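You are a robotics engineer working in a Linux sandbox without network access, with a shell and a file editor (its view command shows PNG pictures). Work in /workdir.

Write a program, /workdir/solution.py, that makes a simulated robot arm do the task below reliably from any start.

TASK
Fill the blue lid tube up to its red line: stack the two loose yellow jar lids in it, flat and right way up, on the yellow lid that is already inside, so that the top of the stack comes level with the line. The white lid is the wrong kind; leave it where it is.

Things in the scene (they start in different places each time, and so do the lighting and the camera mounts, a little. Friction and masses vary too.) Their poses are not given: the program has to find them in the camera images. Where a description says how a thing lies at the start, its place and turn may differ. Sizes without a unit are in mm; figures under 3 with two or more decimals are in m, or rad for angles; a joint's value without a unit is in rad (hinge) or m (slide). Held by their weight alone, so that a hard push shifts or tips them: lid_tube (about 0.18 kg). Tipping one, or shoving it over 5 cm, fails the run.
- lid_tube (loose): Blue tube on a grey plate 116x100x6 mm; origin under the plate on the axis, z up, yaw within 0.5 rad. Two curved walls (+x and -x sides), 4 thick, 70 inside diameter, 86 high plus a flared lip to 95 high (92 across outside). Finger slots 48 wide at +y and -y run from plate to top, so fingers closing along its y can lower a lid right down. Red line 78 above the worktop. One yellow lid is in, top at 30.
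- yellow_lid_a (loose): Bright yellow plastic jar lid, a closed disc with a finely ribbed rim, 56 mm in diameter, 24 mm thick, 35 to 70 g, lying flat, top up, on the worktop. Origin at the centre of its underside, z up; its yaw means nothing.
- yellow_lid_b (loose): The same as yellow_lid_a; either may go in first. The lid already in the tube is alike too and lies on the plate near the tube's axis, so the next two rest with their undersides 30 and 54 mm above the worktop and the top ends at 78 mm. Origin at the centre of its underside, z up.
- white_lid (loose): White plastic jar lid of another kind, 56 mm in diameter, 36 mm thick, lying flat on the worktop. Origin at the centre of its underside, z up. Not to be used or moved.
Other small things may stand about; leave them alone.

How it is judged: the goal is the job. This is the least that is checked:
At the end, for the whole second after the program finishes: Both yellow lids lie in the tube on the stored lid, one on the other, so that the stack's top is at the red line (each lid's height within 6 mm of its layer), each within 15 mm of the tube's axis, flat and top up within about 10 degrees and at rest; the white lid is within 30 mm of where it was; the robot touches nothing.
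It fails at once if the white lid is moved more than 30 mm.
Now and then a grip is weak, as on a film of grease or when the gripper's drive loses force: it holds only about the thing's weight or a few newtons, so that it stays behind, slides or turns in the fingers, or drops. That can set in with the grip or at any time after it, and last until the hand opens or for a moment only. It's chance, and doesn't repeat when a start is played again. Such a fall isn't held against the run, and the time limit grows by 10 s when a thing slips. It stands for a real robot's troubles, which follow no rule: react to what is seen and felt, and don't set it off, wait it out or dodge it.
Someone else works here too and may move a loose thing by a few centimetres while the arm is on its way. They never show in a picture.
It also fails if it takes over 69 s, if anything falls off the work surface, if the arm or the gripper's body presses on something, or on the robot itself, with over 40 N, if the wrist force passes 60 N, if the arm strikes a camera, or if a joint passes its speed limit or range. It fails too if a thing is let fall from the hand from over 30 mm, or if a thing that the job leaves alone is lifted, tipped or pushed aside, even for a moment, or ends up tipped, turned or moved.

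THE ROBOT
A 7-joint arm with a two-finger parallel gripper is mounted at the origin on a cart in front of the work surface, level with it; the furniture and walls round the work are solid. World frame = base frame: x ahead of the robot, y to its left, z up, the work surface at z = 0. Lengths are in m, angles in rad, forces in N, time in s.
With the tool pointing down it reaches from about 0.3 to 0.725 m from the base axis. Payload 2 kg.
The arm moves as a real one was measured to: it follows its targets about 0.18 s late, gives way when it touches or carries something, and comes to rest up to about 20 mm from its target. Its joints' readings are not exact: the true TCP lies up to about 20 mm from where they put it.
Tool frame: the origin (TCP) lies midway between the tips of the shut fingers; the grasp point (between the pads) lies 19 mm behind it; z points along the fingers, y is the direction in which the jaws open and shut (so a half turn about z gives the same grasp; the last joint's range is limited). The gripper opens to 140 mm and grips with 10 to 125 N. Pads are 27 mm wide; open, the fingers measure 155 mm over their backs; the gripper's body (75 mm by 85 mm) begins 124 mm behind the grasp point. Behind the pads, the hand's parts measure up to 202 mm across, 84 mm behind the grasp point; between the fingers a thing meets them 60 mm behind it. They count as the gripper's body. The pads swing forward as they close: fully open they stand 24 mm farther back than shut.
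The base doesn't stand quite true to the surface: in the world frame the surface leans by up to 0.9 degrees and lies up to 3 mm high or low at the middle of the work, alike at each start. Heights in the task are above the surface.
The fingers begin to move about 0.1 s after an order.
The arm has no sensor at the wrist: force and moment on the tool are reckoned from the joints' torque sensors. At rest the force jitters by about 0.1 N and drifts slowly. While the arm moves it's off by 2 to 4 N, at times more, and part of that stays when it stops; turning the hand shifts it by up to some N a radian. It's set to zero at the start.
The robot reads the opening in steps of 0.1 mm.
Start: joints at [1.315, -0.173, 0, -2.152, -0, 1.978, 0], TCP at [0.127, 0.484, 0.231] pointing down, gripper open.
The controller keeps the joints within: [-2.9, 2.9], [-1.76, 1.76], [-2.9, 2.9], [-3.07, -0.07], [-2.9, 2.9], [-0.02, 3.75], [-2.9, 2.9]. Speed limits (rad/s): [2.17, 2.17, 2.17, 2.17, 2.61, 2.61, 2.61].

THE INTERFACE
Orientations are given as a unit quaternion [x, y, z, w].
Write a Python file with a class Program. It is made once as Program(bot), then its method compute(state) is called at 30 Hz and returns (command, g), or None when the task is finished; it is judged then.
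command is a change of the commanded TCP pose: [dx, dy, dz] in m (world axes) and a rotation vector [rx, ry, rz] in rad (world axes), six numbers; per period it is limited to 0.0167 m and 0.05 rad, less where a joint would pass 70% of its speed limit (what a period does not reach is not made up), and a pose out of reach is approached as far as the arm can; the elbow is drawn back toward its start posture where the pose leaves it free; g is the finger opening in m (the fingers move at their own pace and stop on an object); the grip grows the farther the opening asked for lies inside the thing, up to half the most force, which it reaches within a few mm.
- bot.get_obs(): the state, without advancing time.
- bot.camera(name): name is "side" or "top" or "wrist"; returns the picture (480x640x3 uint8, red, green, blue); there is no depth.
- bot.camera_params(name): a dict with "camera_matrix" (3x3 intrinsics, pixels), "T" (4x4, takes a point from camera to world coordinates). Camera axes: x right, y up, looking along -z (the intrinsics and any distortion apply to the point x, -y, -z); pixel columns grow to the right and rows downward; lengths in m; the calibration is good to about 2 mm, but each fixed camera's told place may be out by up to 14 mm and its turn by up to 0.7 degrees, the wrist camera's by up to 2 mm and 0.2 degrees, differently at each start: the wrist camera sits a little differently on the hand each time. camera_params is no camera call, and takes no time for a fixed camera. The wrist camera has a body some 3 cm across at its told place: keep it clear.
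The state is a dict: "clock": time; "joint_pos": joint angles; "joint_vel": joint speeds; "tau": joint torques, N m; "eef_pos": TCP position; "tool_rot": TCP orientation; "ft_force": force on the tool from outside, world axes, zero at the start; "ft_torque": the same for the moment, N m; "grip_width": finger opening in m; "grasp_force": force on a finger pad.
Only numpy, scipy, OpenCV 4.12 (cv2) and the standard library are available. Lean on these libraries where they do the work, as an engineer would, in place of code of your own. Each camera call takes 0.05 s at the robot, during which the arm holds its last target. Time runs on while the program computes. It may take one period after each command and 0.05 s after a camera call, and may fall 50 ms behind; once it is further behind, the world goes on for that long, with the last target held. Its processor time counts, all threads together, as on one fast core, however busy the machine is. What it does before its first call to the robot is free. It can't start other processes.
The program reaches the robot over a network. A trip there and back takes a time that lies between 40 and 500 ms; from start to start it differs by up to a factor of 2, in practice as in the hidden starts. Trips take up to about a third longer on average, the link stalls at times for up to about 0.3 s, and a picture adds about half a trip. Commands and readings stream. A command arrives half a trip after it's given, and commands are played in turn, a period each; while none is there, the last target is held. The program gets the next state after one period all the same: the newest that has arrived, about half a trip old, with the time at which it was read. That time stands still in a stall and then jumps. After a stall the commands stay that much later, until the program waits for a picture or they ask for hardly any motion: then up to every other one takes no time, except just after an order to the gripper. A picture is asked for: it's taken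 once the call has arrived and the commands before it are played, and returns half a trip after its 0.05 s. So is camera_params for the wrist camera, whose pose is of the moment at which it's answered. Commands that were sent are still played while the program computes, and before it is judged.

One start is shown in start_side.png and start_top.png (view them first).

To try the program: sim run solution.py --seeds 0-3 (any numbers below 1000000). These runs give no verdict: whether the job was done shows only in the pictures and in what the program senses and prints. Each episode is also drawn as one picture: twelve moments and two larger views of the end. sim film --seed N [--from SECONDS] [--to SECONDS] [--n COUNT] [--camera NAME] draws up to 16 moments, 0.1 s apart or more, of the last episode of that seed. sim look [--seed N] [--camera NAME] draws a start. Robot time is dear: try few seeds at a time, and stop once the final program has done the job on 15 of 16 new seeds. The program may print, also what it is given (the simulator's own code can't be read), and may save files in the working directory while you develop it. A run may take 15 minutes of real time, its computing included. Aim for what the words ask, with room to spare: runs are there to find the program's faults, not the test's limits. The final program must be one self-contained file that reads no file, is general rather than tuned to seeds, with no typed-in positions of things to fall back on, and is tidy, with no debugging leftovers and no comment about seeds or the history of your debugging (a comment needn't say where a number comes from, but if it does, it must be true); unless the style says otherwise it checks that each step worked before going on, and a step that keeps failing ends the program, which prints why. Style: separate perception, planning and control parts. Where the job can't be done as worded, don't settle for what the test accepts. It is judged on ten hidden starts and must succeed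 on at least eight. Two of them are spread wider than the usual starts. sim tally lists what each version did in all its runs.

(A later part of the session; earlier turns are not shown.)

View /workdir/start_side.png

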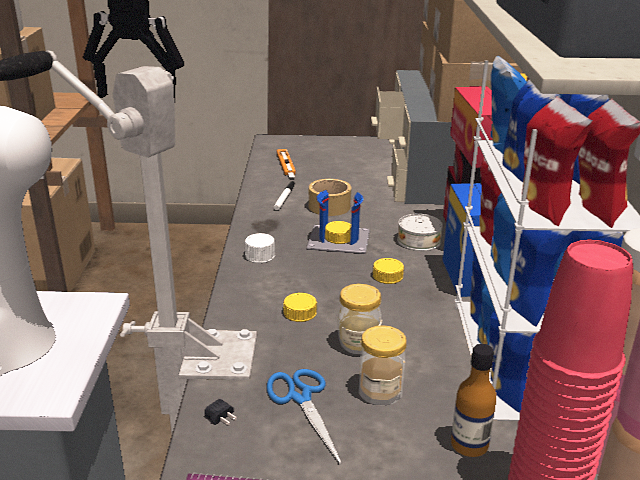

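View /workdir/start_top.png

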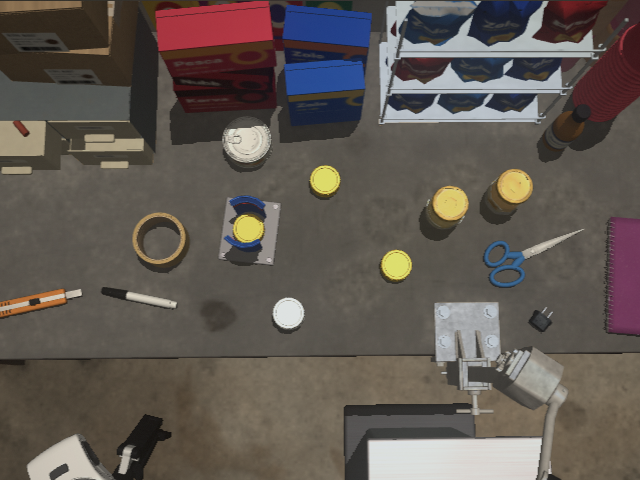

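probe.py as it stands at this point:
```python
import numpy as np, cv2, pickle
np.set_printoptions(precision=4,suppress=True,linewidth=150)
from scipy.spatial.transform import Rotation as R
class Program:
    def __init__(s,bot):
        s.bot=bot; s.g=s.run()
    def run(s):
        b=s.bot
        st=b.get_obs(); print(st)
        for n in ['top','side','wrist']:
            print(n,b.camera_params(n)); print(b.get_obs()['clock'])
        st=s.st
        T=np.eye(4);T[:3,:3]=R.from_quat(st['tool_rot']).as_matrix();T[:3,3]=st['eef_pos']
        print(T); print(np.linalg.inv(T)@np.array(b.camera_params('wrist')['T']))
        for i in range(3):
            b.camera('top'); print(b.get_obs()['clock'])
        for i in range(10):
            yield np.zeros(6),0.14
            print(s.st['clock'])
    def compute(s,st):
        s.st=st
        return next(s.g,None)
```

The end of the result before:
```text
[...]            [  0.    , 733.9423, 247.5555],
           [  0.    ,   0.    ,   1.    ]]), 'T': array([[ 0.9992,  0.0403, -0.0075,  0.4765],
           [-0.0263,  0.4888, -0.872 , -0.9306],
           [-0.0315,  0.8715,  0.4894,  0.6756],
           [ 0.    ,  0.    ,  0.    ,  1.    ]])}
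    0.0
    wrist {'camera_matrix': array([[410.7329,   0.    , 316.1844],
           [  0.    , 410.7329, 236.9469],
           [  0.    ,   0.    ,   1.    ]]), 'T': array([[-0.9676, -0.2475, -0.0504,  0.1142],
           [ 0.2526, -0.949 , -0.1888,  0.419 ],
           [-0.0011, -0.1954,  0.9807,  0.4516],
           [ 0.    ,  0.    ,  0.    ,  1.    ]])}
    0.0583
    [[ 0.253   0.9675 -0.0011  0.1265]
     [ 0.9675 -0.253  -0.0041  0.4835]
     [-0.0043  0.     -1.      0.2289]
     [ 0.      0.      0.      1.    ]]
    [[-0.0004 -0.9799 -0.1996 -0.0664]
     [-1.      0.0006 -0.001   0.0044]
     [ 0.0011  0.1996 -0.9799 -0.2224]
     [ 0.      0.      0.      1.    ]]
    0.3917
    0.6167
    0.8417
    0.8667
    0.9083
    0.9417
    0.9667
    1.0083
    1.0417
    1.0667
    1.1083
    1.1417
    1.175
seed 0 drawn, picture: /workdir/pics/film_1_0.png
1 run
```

```bash
cd /workdir; cat > an1.py <<'E'
import cv2,numpy as np
for i in range(7,19):
    im=cv2.imread(f'pics/look_{i}.png'); hsv=cv2.cvtColor(im,cv2.COLOR_BGR2HSV)
    m=cv2.inRange(hsv,(12,90,70),(42,255,255))
    m=cv2.morphologyEx(m,cv2.MORPH_OPEN,cv2.getStructuringElement(cv2.MORPH_ELLIPSE,(11,11)))
    n,l,s,c=cv2.connectedComponentsWithStats(m)
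    print(i)
    for k in range(1,n):
        if 300<s[k,4]<2500 and 100<c[k][1]<380: print('  ',c[k].round(),s[k,2:],np.median(hsv[l==k],0),np.median(im[l==k],0))
ims=[cv2.resize(cv2.imread(f'pics/look_{i}.png')[130:370,190:510],None,fx=3,fy=3,interpolation=cv2.INTER_CUBIC) for i in (9,13,16,18)]
cv2.imwrite('m.png',np.vstack([np.hstack(ims[:2]),np.hstack(ims[2:])]))
E
python3 an1.py
cat > probe.py <<'E'
import numpy as np, cv2, pickle
np.set_printoptions(precision=4,suppress=True,linewidth=150)
from scipy.spatial.transform import Rotation as R
def down(yaw): return R.from_euler('z',yaw)*R.from_euler('x',np.pi)
class Program:
    def __init__(s,bot):
        s.bot=bot; s.g=s.run(); s.log=[]; s.shots=[]; s.w=0.09
    def move(s,p,yaw,T):
        p0,r0=s.p.copy(),s.r; dp=np.array(p)-p0; dr=(down(yaw)*r0.inv()).as_rotvec()
        n=int(T*30); u=np.linspace(0,1,n+1); u=u**3*(10-15*u+6*u*u)
        for d in np.diff(u):
            s.p=s.p+dp*d; s.r=R.from_rotvec(dr*d)*s.r
            yield np.r_[dp*d,dr*d],s.w
    def wait(s,T):
        for i in range(int(T*30)): yield np.zeros(6),s.w
    def shot(s,n='wrist'):
        im=s.bot.camera(n); st=s.bot.get_obs(); cp=s.bot.camera_params(n)
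        s.shots.append((n,im,cp,st))
        if n=='wrist':
            T=np.eye(4);T[:3,:3]=R.from_quat(st['tool_rot']).as_matrix();T[:3,3]=st['eef_pos']
            M=np.linalg.inv(T)@cp['T']
            print(st['clock'],'err',(st['eef_pos']-s.p)*1e3,(R.from_quat(st['tool_rot'])*s.r.inv()).as_rotvec(),M[:3,3],st['ft_force'])
        return im,cp
    def run(s):
        st=s.st; s.p=st['eef_pos'].copy(); s.r=R.from_quat(st['tool_rot'])
        im,cp=s.shot('top'); s.shot('side'); s.shot()
        hsv=cv2.cvtColor(im,cv2.COLOR_RGB2HSV)
        m=cv2.inRange(hsv,(12,90,70),(42,255,255))
        m=cv2.morphologyEx(m,cv2.MORPH_OPEN,cv2.getStructuringElement(cv2.MORPH_ELLIPSE,(11,11)))
        n,l,S,c=cv2.connectedComponentsWithStats(m)
        P=[]
        for k in range(1,n):
            if 550<S[k,4]<850 and 100<c[k][1]<380:
                d=np.linalg.inv(cp['camera_matrix'])@[*c[k],1]*[1,-1,-1]; d=cp['T'][:3,:3]@d;o=cp['T'][:3,3]
                P.append(o+d*(0.024-o[2])/d[2])
        P.sort(key=lambda p:-p[1]); print(P)
        for i,p in enumerate(P[:3]):
            yield from s.move([p[0],p[1],.2],0,2.5 if i==0 else 1.2); yield from s.wait(1); s.shot()
            yield from s.move([p[0],p[1],.135],0,.8); yield from s.wait(1); s.shot()
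            yield from s.move([p[0]-.05,p[1],.135],0,.8); yield from s.wait(1); s.shot()
            if i==0: s.shot('top'); s.shot('side')
            yield from s.move([p[0],p[1],.135],.6,1); yield from s.wait(1); s.shot()
        for i in range(30):
            s.p[0]+=.0003
            yield np.r_[.0003,0,0,0,0,0],0.056
        yield from s.wait(.5)
        pickle.dump((s.shots,s.log),open('d/probe%d.pkl'%int(P[0][0]*1e4),'wb'))
    def compute(s,st):
        s.st=st
        r=next(s.g,None)
        s.log.append((st,s.p.copy(),s.r.as_quat()))
        return r
E
sim run probe.py --seeds 0-1; ls d
```

View /workdir/m.png

```text
7
   [586. 138.] [ 25  29 497] [ 15. 179.  96.] [29. 63. 96.]
   [489. 185.] [  41   43 1310] [ 19. 141. 194.] [ 86. 157. 194.]
   [343. 194.] [ 31  32 801] [ 25. 162. 233.] [ 85. 207. 233.]
   [454. 241.] [  40   40 1264] [ 20. 141. 199.] [ 88. 160. 199.]
   [249. 281.] [ 32  33 822] [ 25. 158. 238.] [ 91. 214. 238.]
   [335. 311.] [ 32  32 814] [ 25. 158. 237.] [ 90. 213. 237.]
8
   [495. 141.] [  43   42 1326] [ 19. 147. 201.] [ 85. 160. 201.]
   [313. 163.] [ 31  33 813] [ 27. 159. 224.] [ 84. 212. 224.]
   [447. 223.] [  40   42 1281] [ 19. 147. 208.] [ 88. 165. 208.]
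   [265. 223.] [ 31  30 729] [ 27. 159. 225.] [ 84. 213. 225.]
   [361. 227.] [ 32  33 817] [ 28. 156. 225.] [ 87. 217. 225.]
9
   [570. 122.] [ 24  26 452] [ 15.  182.   98.5] [28.  64.  98.5]
   [502. 149.] [  39   45 1236] [ 19. 144. 195.] [ 83. 156. 195.]
   [390. 190.] [ 30  32 765] [ 24. 168. 226.] [ 77. 194. 226.]
   [317. 195.] [ 30  28 684] [ 24. 166. 227.] [ 79. 198. 227.]
   [442. 227.] [  38   40 1182] [ 19. 144. 199.] [ 85. 159. 199.]
   [275. 273.] [ 31  32 778] [ 25. 161. 227.] [ 84. 204. 227.]
10
   [579. 127.] [ 23  22 305] [ 15. 179.  88.] [26. 58. 88.]
   [534. 152.] [  44   41 1275] [ 19. 141. 195.] [ 86. 157. 195.]
   [371. 158.] [ 30  32 779] [ 23. 161. 230.] [ 85. 195. 230.]
   [446. 194.] [  38   39 1144] [ 19. 140. 210.] [ 94. 170. 210.]
   [359. 231.] [ 31  32 785] [ 24. 152. 238.] [ 96. 209. 238.]
   [268. 252.] [ 31  31 712] [ 24. 151. 239.] [ 97. 210. 239.]
11
   [515. 172.] [  40   44 1251] [ 25. 130. 198.] [ 96. 181. 198.]
   [444. 249.] [  39   40 1124] [ 27. 125. 201.] [101.  191.5 201. ]
   [306. 265.] [ 31  31 773] [ 32. 153. 211.] [ 84. 211. 203.]
   [383. 291.] [ 32  32 802] [ 32. 153. 211.] [ 85. 211. 203.]
   [244. 318.] [ 33  33 833] [ 32. 153. 211.] [ 84. 211. 203.]
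12
   [496. 166.] [ 35  36 977] [ 27. 128. 191.] [ 95. 180. 191.]
   [446. 215.] [ 36  36 954] [ 28. 124. 193.] [ 98. 187. 193.]
   [270. 259.] [ 31  29 714] [ 32. 145. 203.] [ 88. 203. 194.]
   [364. 272.] [ 31  32 763] [ 32. 143. 203.] [ 89. 203. 194.]
   [280. 329.] [ 31  32 790] [ 32. 142. 203.] [ 90. 203. 194.]
13
   [342. 168.] [ 30  32 759] [ 31. 139. 174.] [ 79. 174. 172.]
   [514. 183.] [  40   40 1065] [ 26. 123. 170.] [ 87. 160. 170.]
   [439. 218.] [ 36  34 857] [ 30. 117. 172.] [ 93. 171. 172.]
   [322. 229.] [ 30  30 737] [ 31. 136. 175.] [ 81. 175. 173.]
   [275. 330.] [ 32  32 790] [ 31. 139. 175.] [ 79. 175. 173.]
14
   [499. 139.] [  36   36 1014] [ 21. 139. 182.] [ 82. 153. 182.]
   [281. 206.] [ 31  32 764] [ 31. 151. 191.] [ 78. 191. 187.]
   [417. 224.] [  37   40 1102] [ 23. 134. 185.] [ 87. 162. 185.]
   [243. 280.] [ 31  32 808] [ 31. 148. 191.] [ 80. 191. 187.]
   [306. 302.] [ 32  33 813] [ 31. 147. 191.] [ 81. 191. 187.]
15
   [569. 132.] [ 25  22 336] [ 14. 187.  93.] [25. 58. 93.]
   [512. 179.] [  44   41 1314] [ 25. 133. 195.] [ 91. 176. 195.]
   [338. 208.] [ 31  32 796] [ 33. 149. 212.] [ 88. 212. 200.]
   [441. 212.] [  40   41 1224] [ 26. 130. 197.] [ 95. 184. 197.]
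   [301. 271.] [ 32  32 805] [ 33. 145. 212.] [ 91. 212. 200.]
   [235. 303.] [ 32  32 780] [ 33. 143. 212.] [ 93. 212. 200.]
16
   [511. 179.] [  42   41 1190] [ 24. 132. 207.] [ 99. 187. 207.]
   [332. 201.] [ 31  32 757] [ 30. 149. 213.] [ 88. 213. 212.]
   [434. 225.] [  38   41 1103] [ 26. 126. 211.] [106. 198. 211.]
   [310. 282.] [ 31  32 764] [ 30. 149. 212.] [ 88. 212. 212.]
   [252. 315.] [ 31  31 767] [ 29. 151. 211.] [ 86. 208. 211.]
17
   [560. 130.] [ 25  22 370] [ 15. 180.  92.] [27. 59. 92.]
   [492. 166.] [  40   41 1209] [ 19. 144. 207.] [ 90. 165. 207.]
   [333. 195.] [ 31  32 783] [ 27. 154. 233.] [ 92. 222. 233.]
   [451. 217.] [  40   39 1196] [ 19. 143. 217.] [ 94. 172. 217.]
   [246. 214.] [ 31  28 713] [ 27. 154. 232.] [ 92. 219. 232.]
   [367. 248.] [ 30  32 779] [ 28. 149. 233.] [ 97. 226. 233.]
18
   [580. 143.] [ 22  25 387] [ 15. 180.  97.] [28. 63. 97.]
   [522. 209.] [  42   43 1338] [ 19. 142. 198.] [ 86. 159. 198.]
   [470. 241.] [  41   41 1294] [ 19. 142. 200.] [ 87. 160. 200.]
   [389. 249.] [ 32  33 823] [ 27. 161. 235.] [ 87. 219. 235.]
   [317. 311.] [ 32  32 816] [ 27. 160. 235.] [ 87. 220. 235.]
   [245. 339.] [ 33  33 862] [ 27. 160. 234.] [ 87. 219. 234.]
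seed 0: ran (33.59 s)
  peaks (forces smoothed over 0.04 s; joint_speed as a share of its limit): {'wrist_N': 1.52, 'joint_speed': 0.53}
  printed:
    0.6 err [ 0.0042  0.0015 -0.0012] [ 0.  0. -0.] [-0.0664  0.0044 -0.2224] [-0.071  -0.2462 -0.0259]
    [array([0.4474, 0.3953, 0.024 ]), array([0.3936, 0.2434, 0.024 ]), array([0.6037, 0.2286, 0.024 ])]
    4.4583 err [-1.5168 -4.035  -3.2047] [-0.0057 -0.0085  0.0203] [-0.0664  0.0044 -0.2224] [ 1.1681 -2.9869 -1.2613]
    6.5667 err [-0.4237 -2.7853 -3.3332] [-0.018   0.0068  0.0192] [-0.0664  0.0044 -0.2224] [ 2.5708 -3.0266 -1.2585]
    8.7167 err [ 0.3929  1.4746 -3.5907] [-0.0107  0.0175  0.0153] [-0.0664  0.0044 -0.2224] [ 4.1773 -1.5455 -0.9267]
    11.5167 err [-4.6146 -0.6676 -2.6356] [ 0.0048 -0.0017 -0.0176] [-0.0664  0.0044 -0.2224] [ 1.0717 -0.6623 -0.033 ]
    14.0583 err [ 4.3453  5.7639 -1.8638] [ 0.0118 -0.0017  0.0161] [-0.0664  0.0044 -0.2224] [ 1.6117 -3.1571 -0.2386]
    16.2 err [-3.4963 -1.2484 -1.3502] [-0.007   0.0156  0.0138] [-0.0664  0.0044 -0.2224] [ 1.5591 -3.7281 -0.1353]
    18.35 err [ 2.46   -3.5885 -1.5744] [-0.0178  0.0108  0.0186] [-0.0664  0.0044 -0.2224] [ 1.3347 -4.8619 -3.0772]
    20.6833 err [-8.1348 -2.3685 -1.6571] [ 0.0023  0.0122 -0.0185] [-0.0664  0.0042 -0.2224] [ 1.9662 -0.2341  0.4485]
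    23.225 err [ 2.6951 -1.1199 -4.6045] [-0.0016 -0.021   0.0194] [-0.0664  0.0044 -0.2224] [ 2.127  -2.6378 -1.0089]
    25.5917 err [-1.3392 -0.7827 -1.5963] [-0.0062  0.0127  0.017 ] [-0.0664  0.0044 -0.2224] [ 1.4781 -3.4573  0.4593]
    27.75 err [ 1.2614  1.4355 -3.7621] [0.003  0.0198 0.0135] [-0.0665  0.0044 -0.2224] [ 2.8443 -3.6723 -1.5441]
    30.3917 err [-0.2391  2.9285 -3.6179] [ 0.0146 -0.0158 -0.0187] [-0.0664  0.0044 -0.2224] [ 1.3056 -0.9532 -1.732 ]
seed 1: ran (32.3 s)
  peaks (forces smoothed over 0.04 s; joint_speed as a share of its limit): {'wrist_N': 1.28, 'joint_speed': 0.44}
  printed:
    0.5417 err [0.0006 0.0013 0.0019] [ 0. -0. -0.] [-0.0664  0.0044 -0.2224] [-0.075   0.1164 -0.0135]
    [array([0.5094, 0.3604, 0.024 ]), array([0.6176, 0.2734, 0.024 ]), array([0.4996, 0.191 , 0.024 ])]
    4.375 err [ 1.4029  1.0478 -4.3862] [ 0.0091 -0.017   0.0185] [-0.0664  0.0044 -0.2224] [-3.1948  2.6341 -1.7079]
    6.4667 err [-2.5725  0.375  -4.005 ] [-0.005   0.0161  0.015 ] [-0.0664  0.0044 -0.2224] [-4.4494  0.7618  0.9756]
    8.5583 err [ 0.4941  2.0218 -3.7778] [-0.0053  0.0195  0.0141] [-0.0665  0.0044 -0.2224] [-1.5368  0.7885  1.3596]
    11.2417 err [-3.3845  1.5668 -3.1072] [ 0.0116 -0.0052 -0.0187] [-0.0664  0.0044 -0.2224] [0.1298 0.1242 0.0246]
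    13.7333 err [ 2.0438 -1.004  -3.779 ] [-0.0003 -0.0208  0.0191] [-0.0664  0.0044 -0.2224] [-2.5738  1.4174  0.895 ]
    15.8833 err [-1.5177 -0.1769 -4.1013] [-0.0051  0.0134  0.0162] [-0.0664  0.0044 -0.2224] [-3.3225  0.9502 -0.3679]
    17.9833 err [ 1.6327  1.7339 -4.1514] [0.0018 0.0189 0.0139] [-0.0664  0.0044 -0.2224] [-2.5805  1.9706  0.512 ]
    20.275 err [-0.0452  2.7315 -3.66  ] [ 0.0146 -0.0149 -0.0181] [-0.0664  0.0044 -0.2224] [-0.9386 -0.9858 -0.7285]
    22.775 err [ 6.3247  2.3104 -2.5151] [-0.0015 -0.0066  0.02  ] [-0.0664  0.0044 -0.2224] [-2.1931  1.2813 -0.0642]
    24.875 err [-2.3662 -1.9164 -2.0949] [-0.0101  0.0133  0.0192] [-0.0664  0.0045 -0.2224] [-2.1154  1.0336 -0.1554]
    26.9667 err [ 1.43   -3.2809 -2.2838] [-0.0117  0.0168  0.0179] [-0.0664  0.0044 -0.2224] [-1.4699  0.2684 -1.1359]
    29.2917 err [-4.9659 -1.095  -2.5602] [-0.0036 -0.0023 -0.0139] [-0.0664  0.0044 -0.2224] [-0.2389 -0.5759 -0.8958]
seed 0 drawn, picture: /workdir/pics/film_3_0.png
seed 1 drawn, picture: /workdir/pics/film_3_1.png
2 run
probe4473.pkl
probe5093.pkl
```

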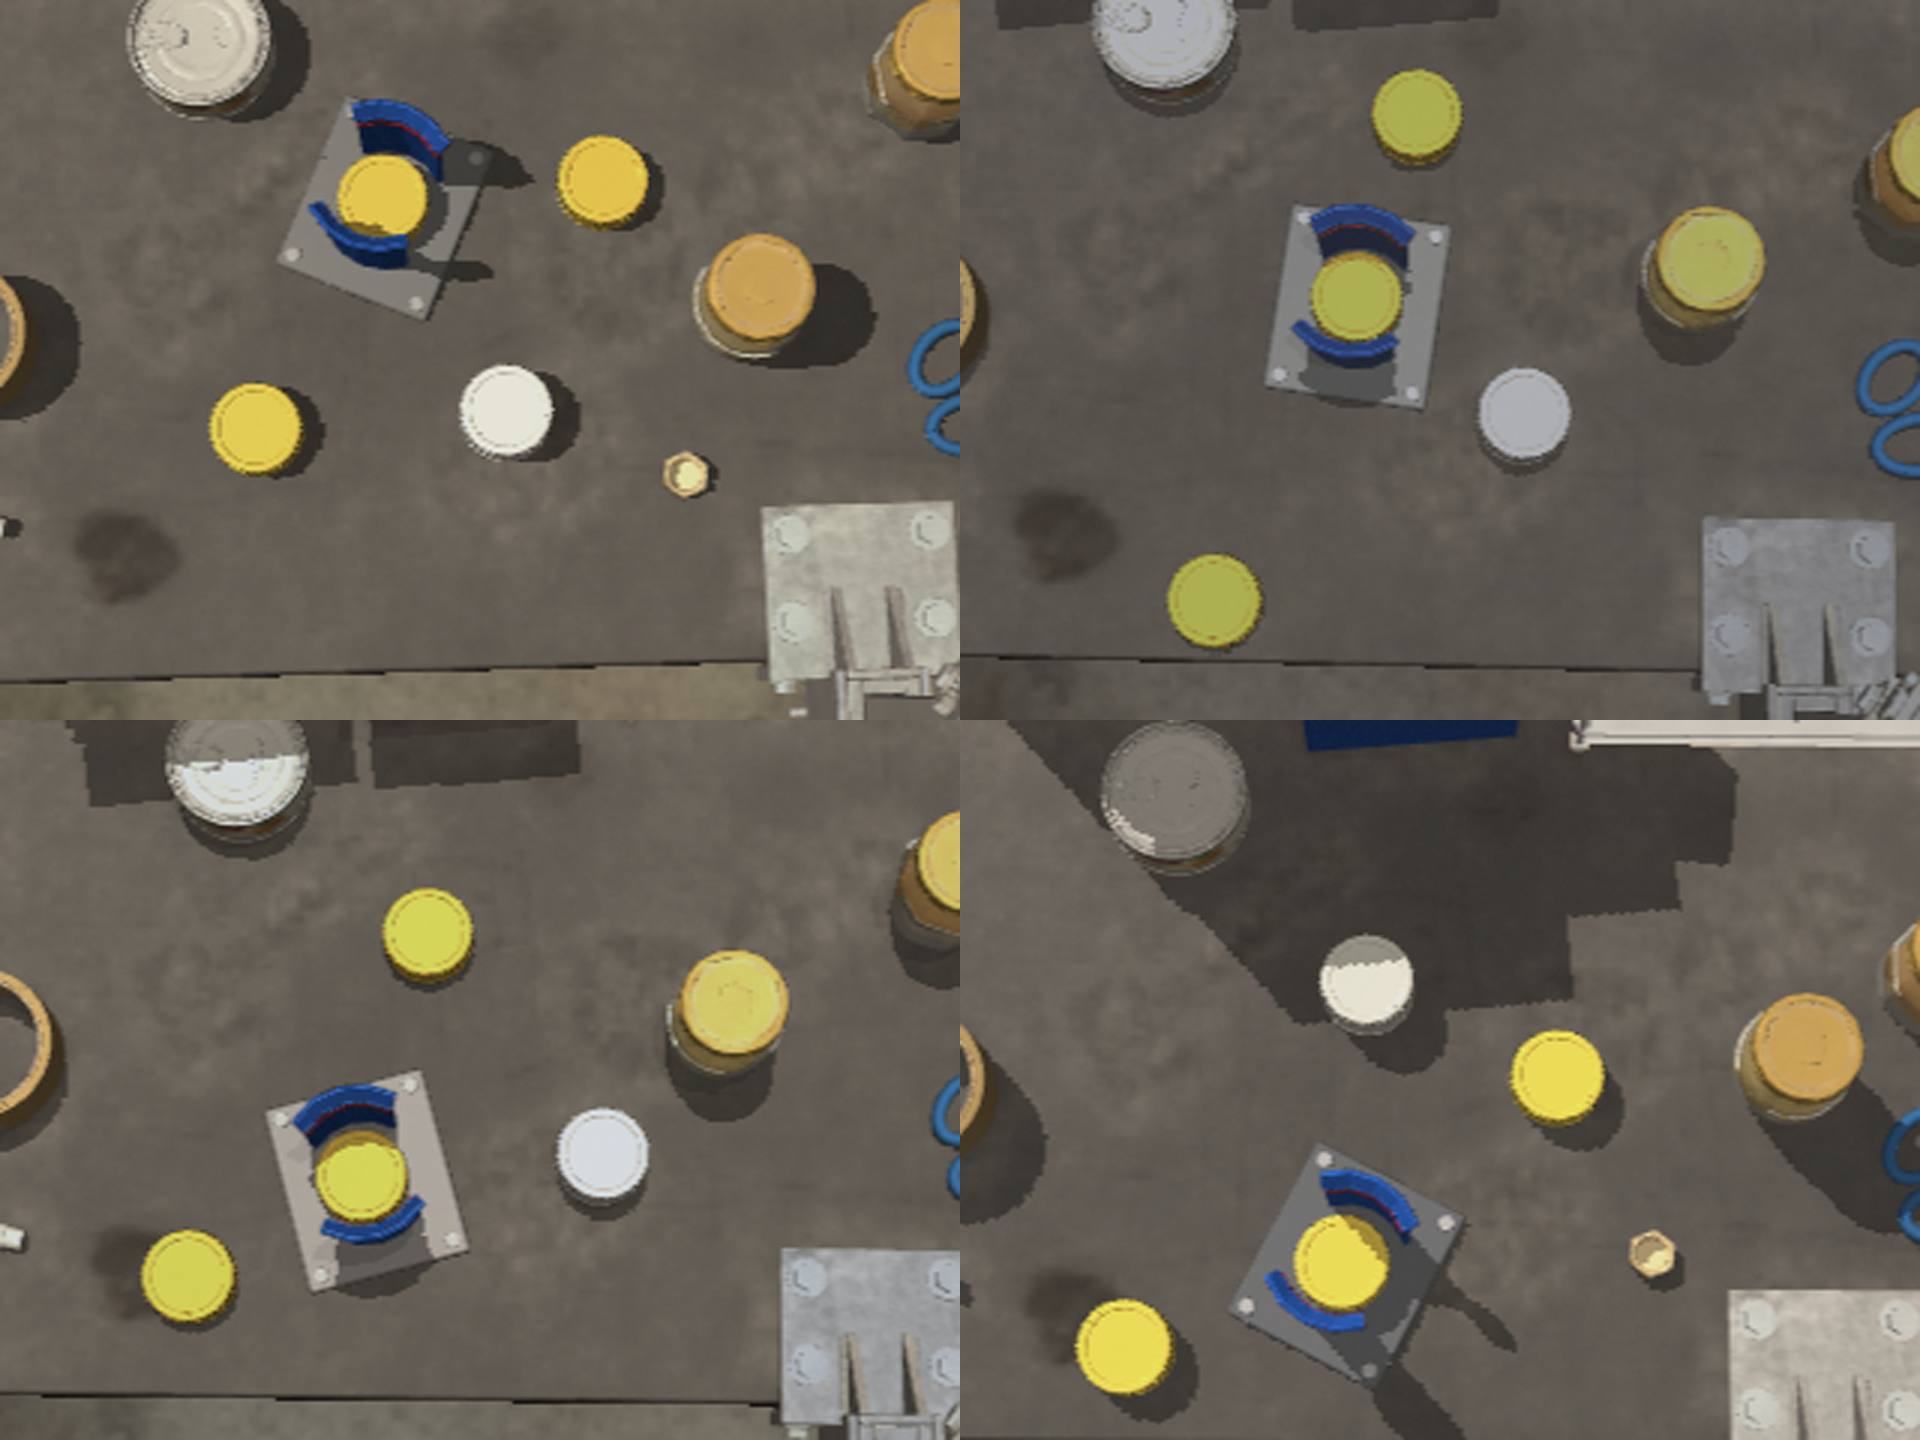

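```bash
cd /workdir; cat > an2.py <<'E'
import cv2,numpy as np,pickle
for f,o in (('4473','m.png'),('5093','m2.png')):
    sh,log=pickle.load(open(f'd/probe{f}.pkl','rb'))
    ims=[s[1][...,::-1] for s in sh[3:12]]
    cv2.imwrite(o,np.vstack([np.hstack(ims[i:i+3]) for i in (0,3,6)]))
import matplotlib; matplotlib.use('Agg'); import matplotlib.pyplot as plt
from scipy.spatial.transform import Rotation as R
t=np.array([l[0]['clock'] for l in log]); P=np.array([l[0]['eef_pos'] for l in log]); C=np.array([l[1] for l in log]); F=np.array([l[0]['ft_force'] for l in log])
E=np.array([(R.from_quat(l[0]['tool_rot'])*R.from_quat(l[2]).inv()).as_rotvec() for l in log])
fig,a=plt.subplots(4,1,figsize=(18,12)); a[0].plot(t,(P-C)*1e3); a[0].set_ylim(-20,20);a[1].plot(t,E);a[1].set_ylim(-.05,.05);a[2].plot(t,F);a[3].plot(t,P,t,C)
for x in a:x.grid()
plt.tight_layout();plt.savefig('p.png')
E
python3 an2.py
```

View /workdir/m.png

View /workdir/m2.png

```text
Traceback (most recent call last):
  File "/workdir/an2.py", line 6, in <module>
    import matplotlib; matplotlib.use('Agg'); import matplotlib.pyplot as plt
    ^^^^^^^^^^^^^^^^^
ModuleNotFoundError: No module named 'matplotlib'
```

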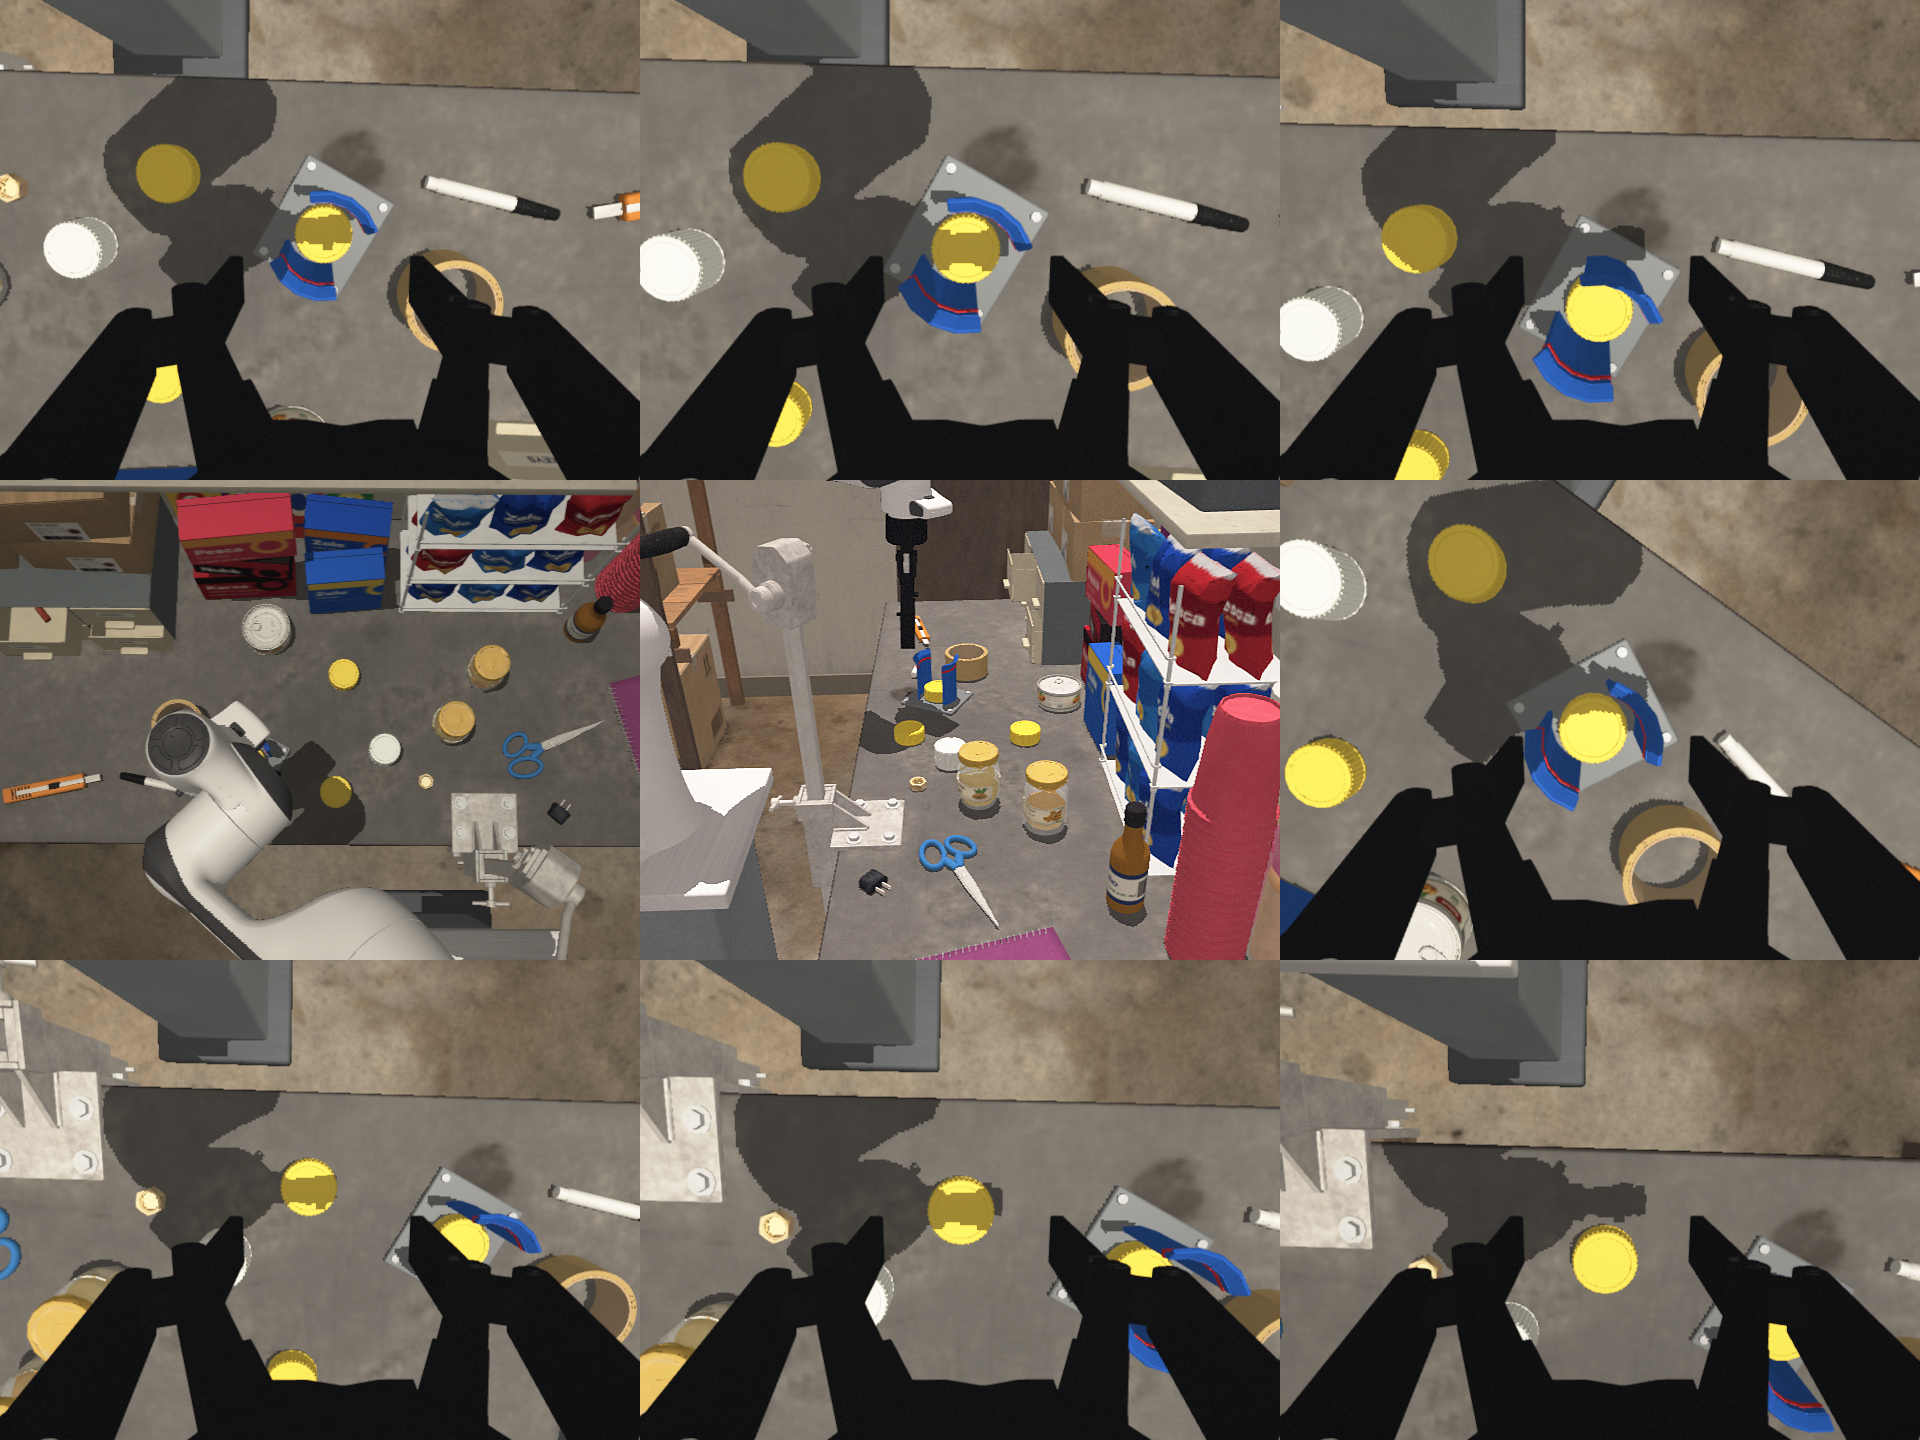

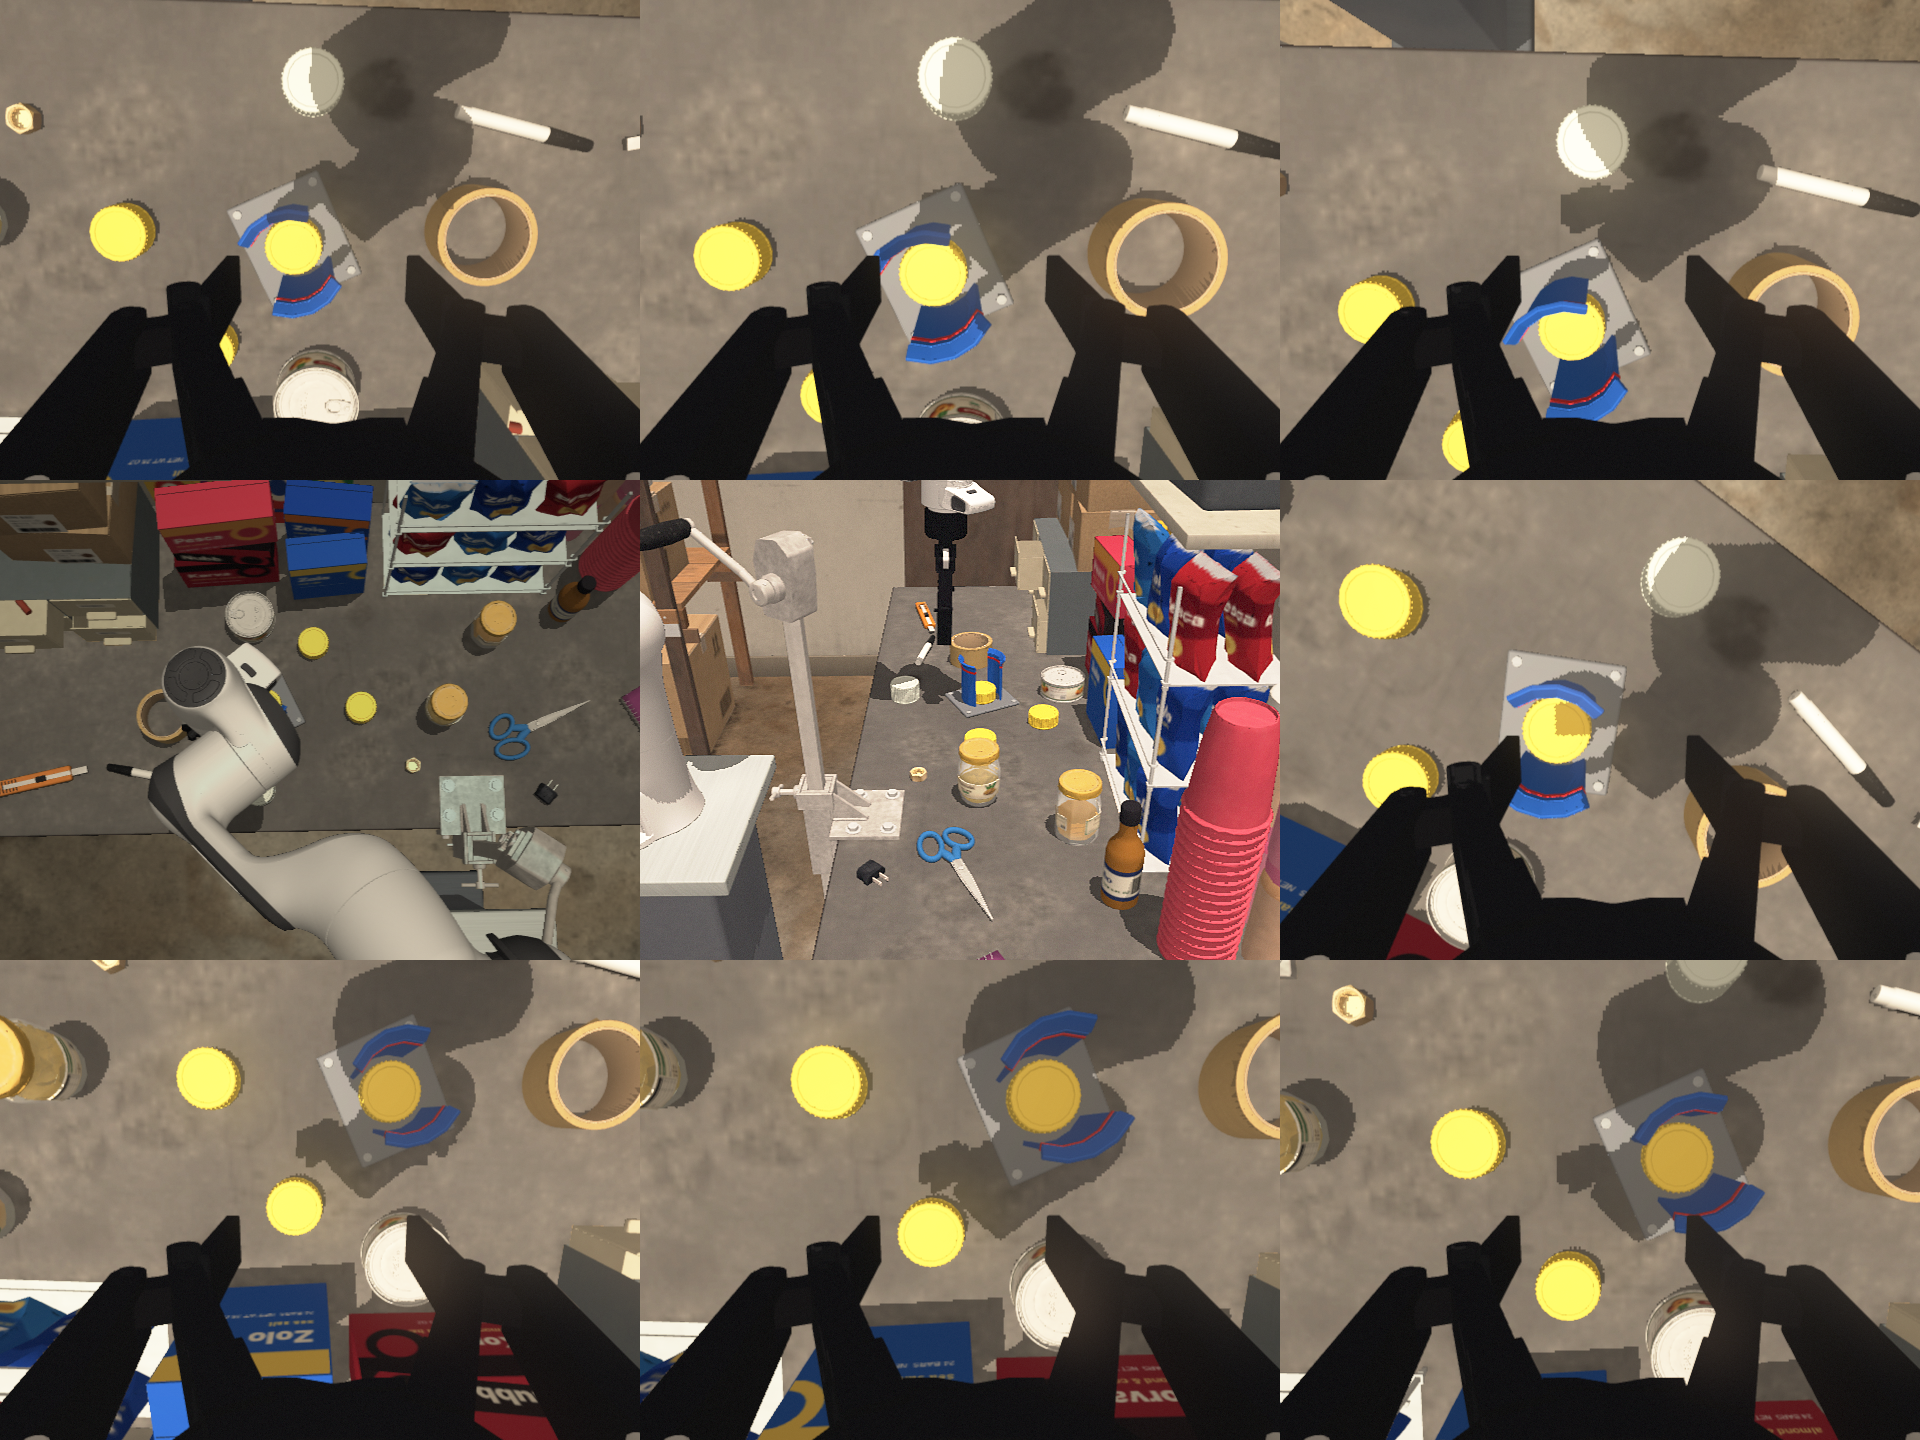

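```bash
cd /workdir; cat > plot.py <<'E'
import cv2,numpy as np
COL=[(0,0,220),(0,160,0),(220,0,0),(0,160,200),(200,0,200),(160,160,0),(0,0,0)]
def plot(fn,t,rows,W=1800,H=260):
    out=[]
    for name,Y,lim in rows:
        Y=np.asarray(Y).reshape(len(t),-1); lo,hi=lim or (np.nanmin(Y),np.nanmax(Y)+1e-9)
        im=np.full((H,W,3),255,np.uint8); X=lambda v:(v-t[0])/(t[-1]-t[0])*(W-70)+60; Yy=lambda v:H-15-(np.clip(v,lo,hi)-lo)/(hi-lo)*(H-30)
        for v in np.linspace(lo,hi,9):
            cv2.line(im,(60,int(Yy(v))),(W,int(Yy(v))),(220,)*3); cv2.putText(im,'%.3g'%v,(0,int(Yy(v))+4),0,.4,(0,0,0))
        for v in range(int(t[0])+1,int(t[-1])+1):
            cv2.line(im,(int(X(v)),0),(int(X(v)),H),(220,)*3); cv2.putText(im,str(v),(int(X(v)),H-2),0,.4,(0,0,0))
        for k in range(Y.shape[1]): cv2.polylines(im,[np.c_[X(t),Yy(Y[:,k])].astype(np.int32)],False,COL[k%7],1,cv2.LINE_AA)
        cv2.putText(im,name,(70,14),0,.5,(0,0,0)); out.append(im)
    cv2.imwrite(fn,np.vstack(out))
E
cat > an3.py <<'E'
import numpy as np,pickle
from plot import plot
from scipy.spatial.transform import Rotation as R
np.set_printoptions(precision=4,suppress=True,linewidth=150)
DH=[(0,.333,0),(0,0,-np.pi/2),(0,.316,np.pi/2),(.0825,0,np.pi/2),(-.0825,.384,-np.pi/2),(0,0,np.pi/2),(.088,0,np.pi/2)]
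def fk(q):
    T=np.eye(4);Z=[];O=[]
    for (a,d,al),th in zip(DH,q):
        c,s,ca,sa=np.cos(th),np.sin(th),np.cos(al),np.sin(al)
        T=T@np.array([[c,-s,0,a],[s*ca,c*ca,-sa,-d*sa],[s*sa,c*sa,ca,d*ca],[0,0,0,1]]);Z.append(T[:3,2]);O.append(T[:3,3])
    return T,np.array(Z),np.array(O)
sh,log=pickle.load(open('d/probe4473.pkl','rb'))
for i in (0,300,600):
    st=log[i][0];T=np.eye(4);T[:3,:3]=R.from_quat(st['tool_rot']).as_matrix();T[:3,3]=st['eef_pos']
    print(np.linalg.inv(fk(st['joint_pos'])[0])@T, st['joint_pos'])
t=np.array([l[0]['clock'] for l in log]); P=np.array([l[0]['eef_pos'] for l in log]); C=np.array([l[1] for l in log]); F=np.array([l[0]['ft_force'] for l in log]);Q=np.array([l[0]['joint_pos'] for l in log])
E=np.array([(R.from_quat(l[0]['tool_rot'])*R.from_quat(l[2]).inv()).as_rotvec() for l in log])
DQ=[]
for q,p,c,e in zip(Q,P,C,E):
    _,Z,O=fk(q);J=np.r_[np.cross(Z,p-O).T,Z.T]; DQ.append(np.linalg.pinv(J)@np.r_[p-c,e])
n=450
plot('p.png',t[:n],[('dp',(P-C)[:n]*1e3,(-20,20)),('dq',np.array(DQ)[:n],(-.04,.04)),('q',(Q-Q[150])[:n],(-.4,.4)),('F',F[:n],(-8,8)),('P',np.c_[P,C][:n],None)])
E
python3 an3.py
```

View /workdir/p.png

```text
[[ 1.      0.     -0.     -0.    ]
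 [-0.      1.     -0.     -0.    ]
 [ 0.      0.      1.      0.3509]
 [ 0.      0.      0.      1.    ]] [ 1.315  -0.1684  0.     -2.1512 -0.      1.9785  0.    ]
[[ 1.     -0.     -0.     -0.    ]
 [ 0.      1.     -0.     -0.    ]
 [ 0.      0.      1.      0.3509]
 [ 0.      0.      0.      1.    ]] [ 0.6982  0.0381 -0.0462 -2.1009  0.0069  2.1407  0.3276]
[[ 1.     -0.     -0.     -0.    ]
 [ 0.      1.     -0.     -0.    ]
 [ 0.      0.      1.      0.3509]
 [ 0.      0.      0.      1.    ]] [ 0.4384  0.3059 -0.0856 -1.6925  0.0208  1.9924  0.3295]
```

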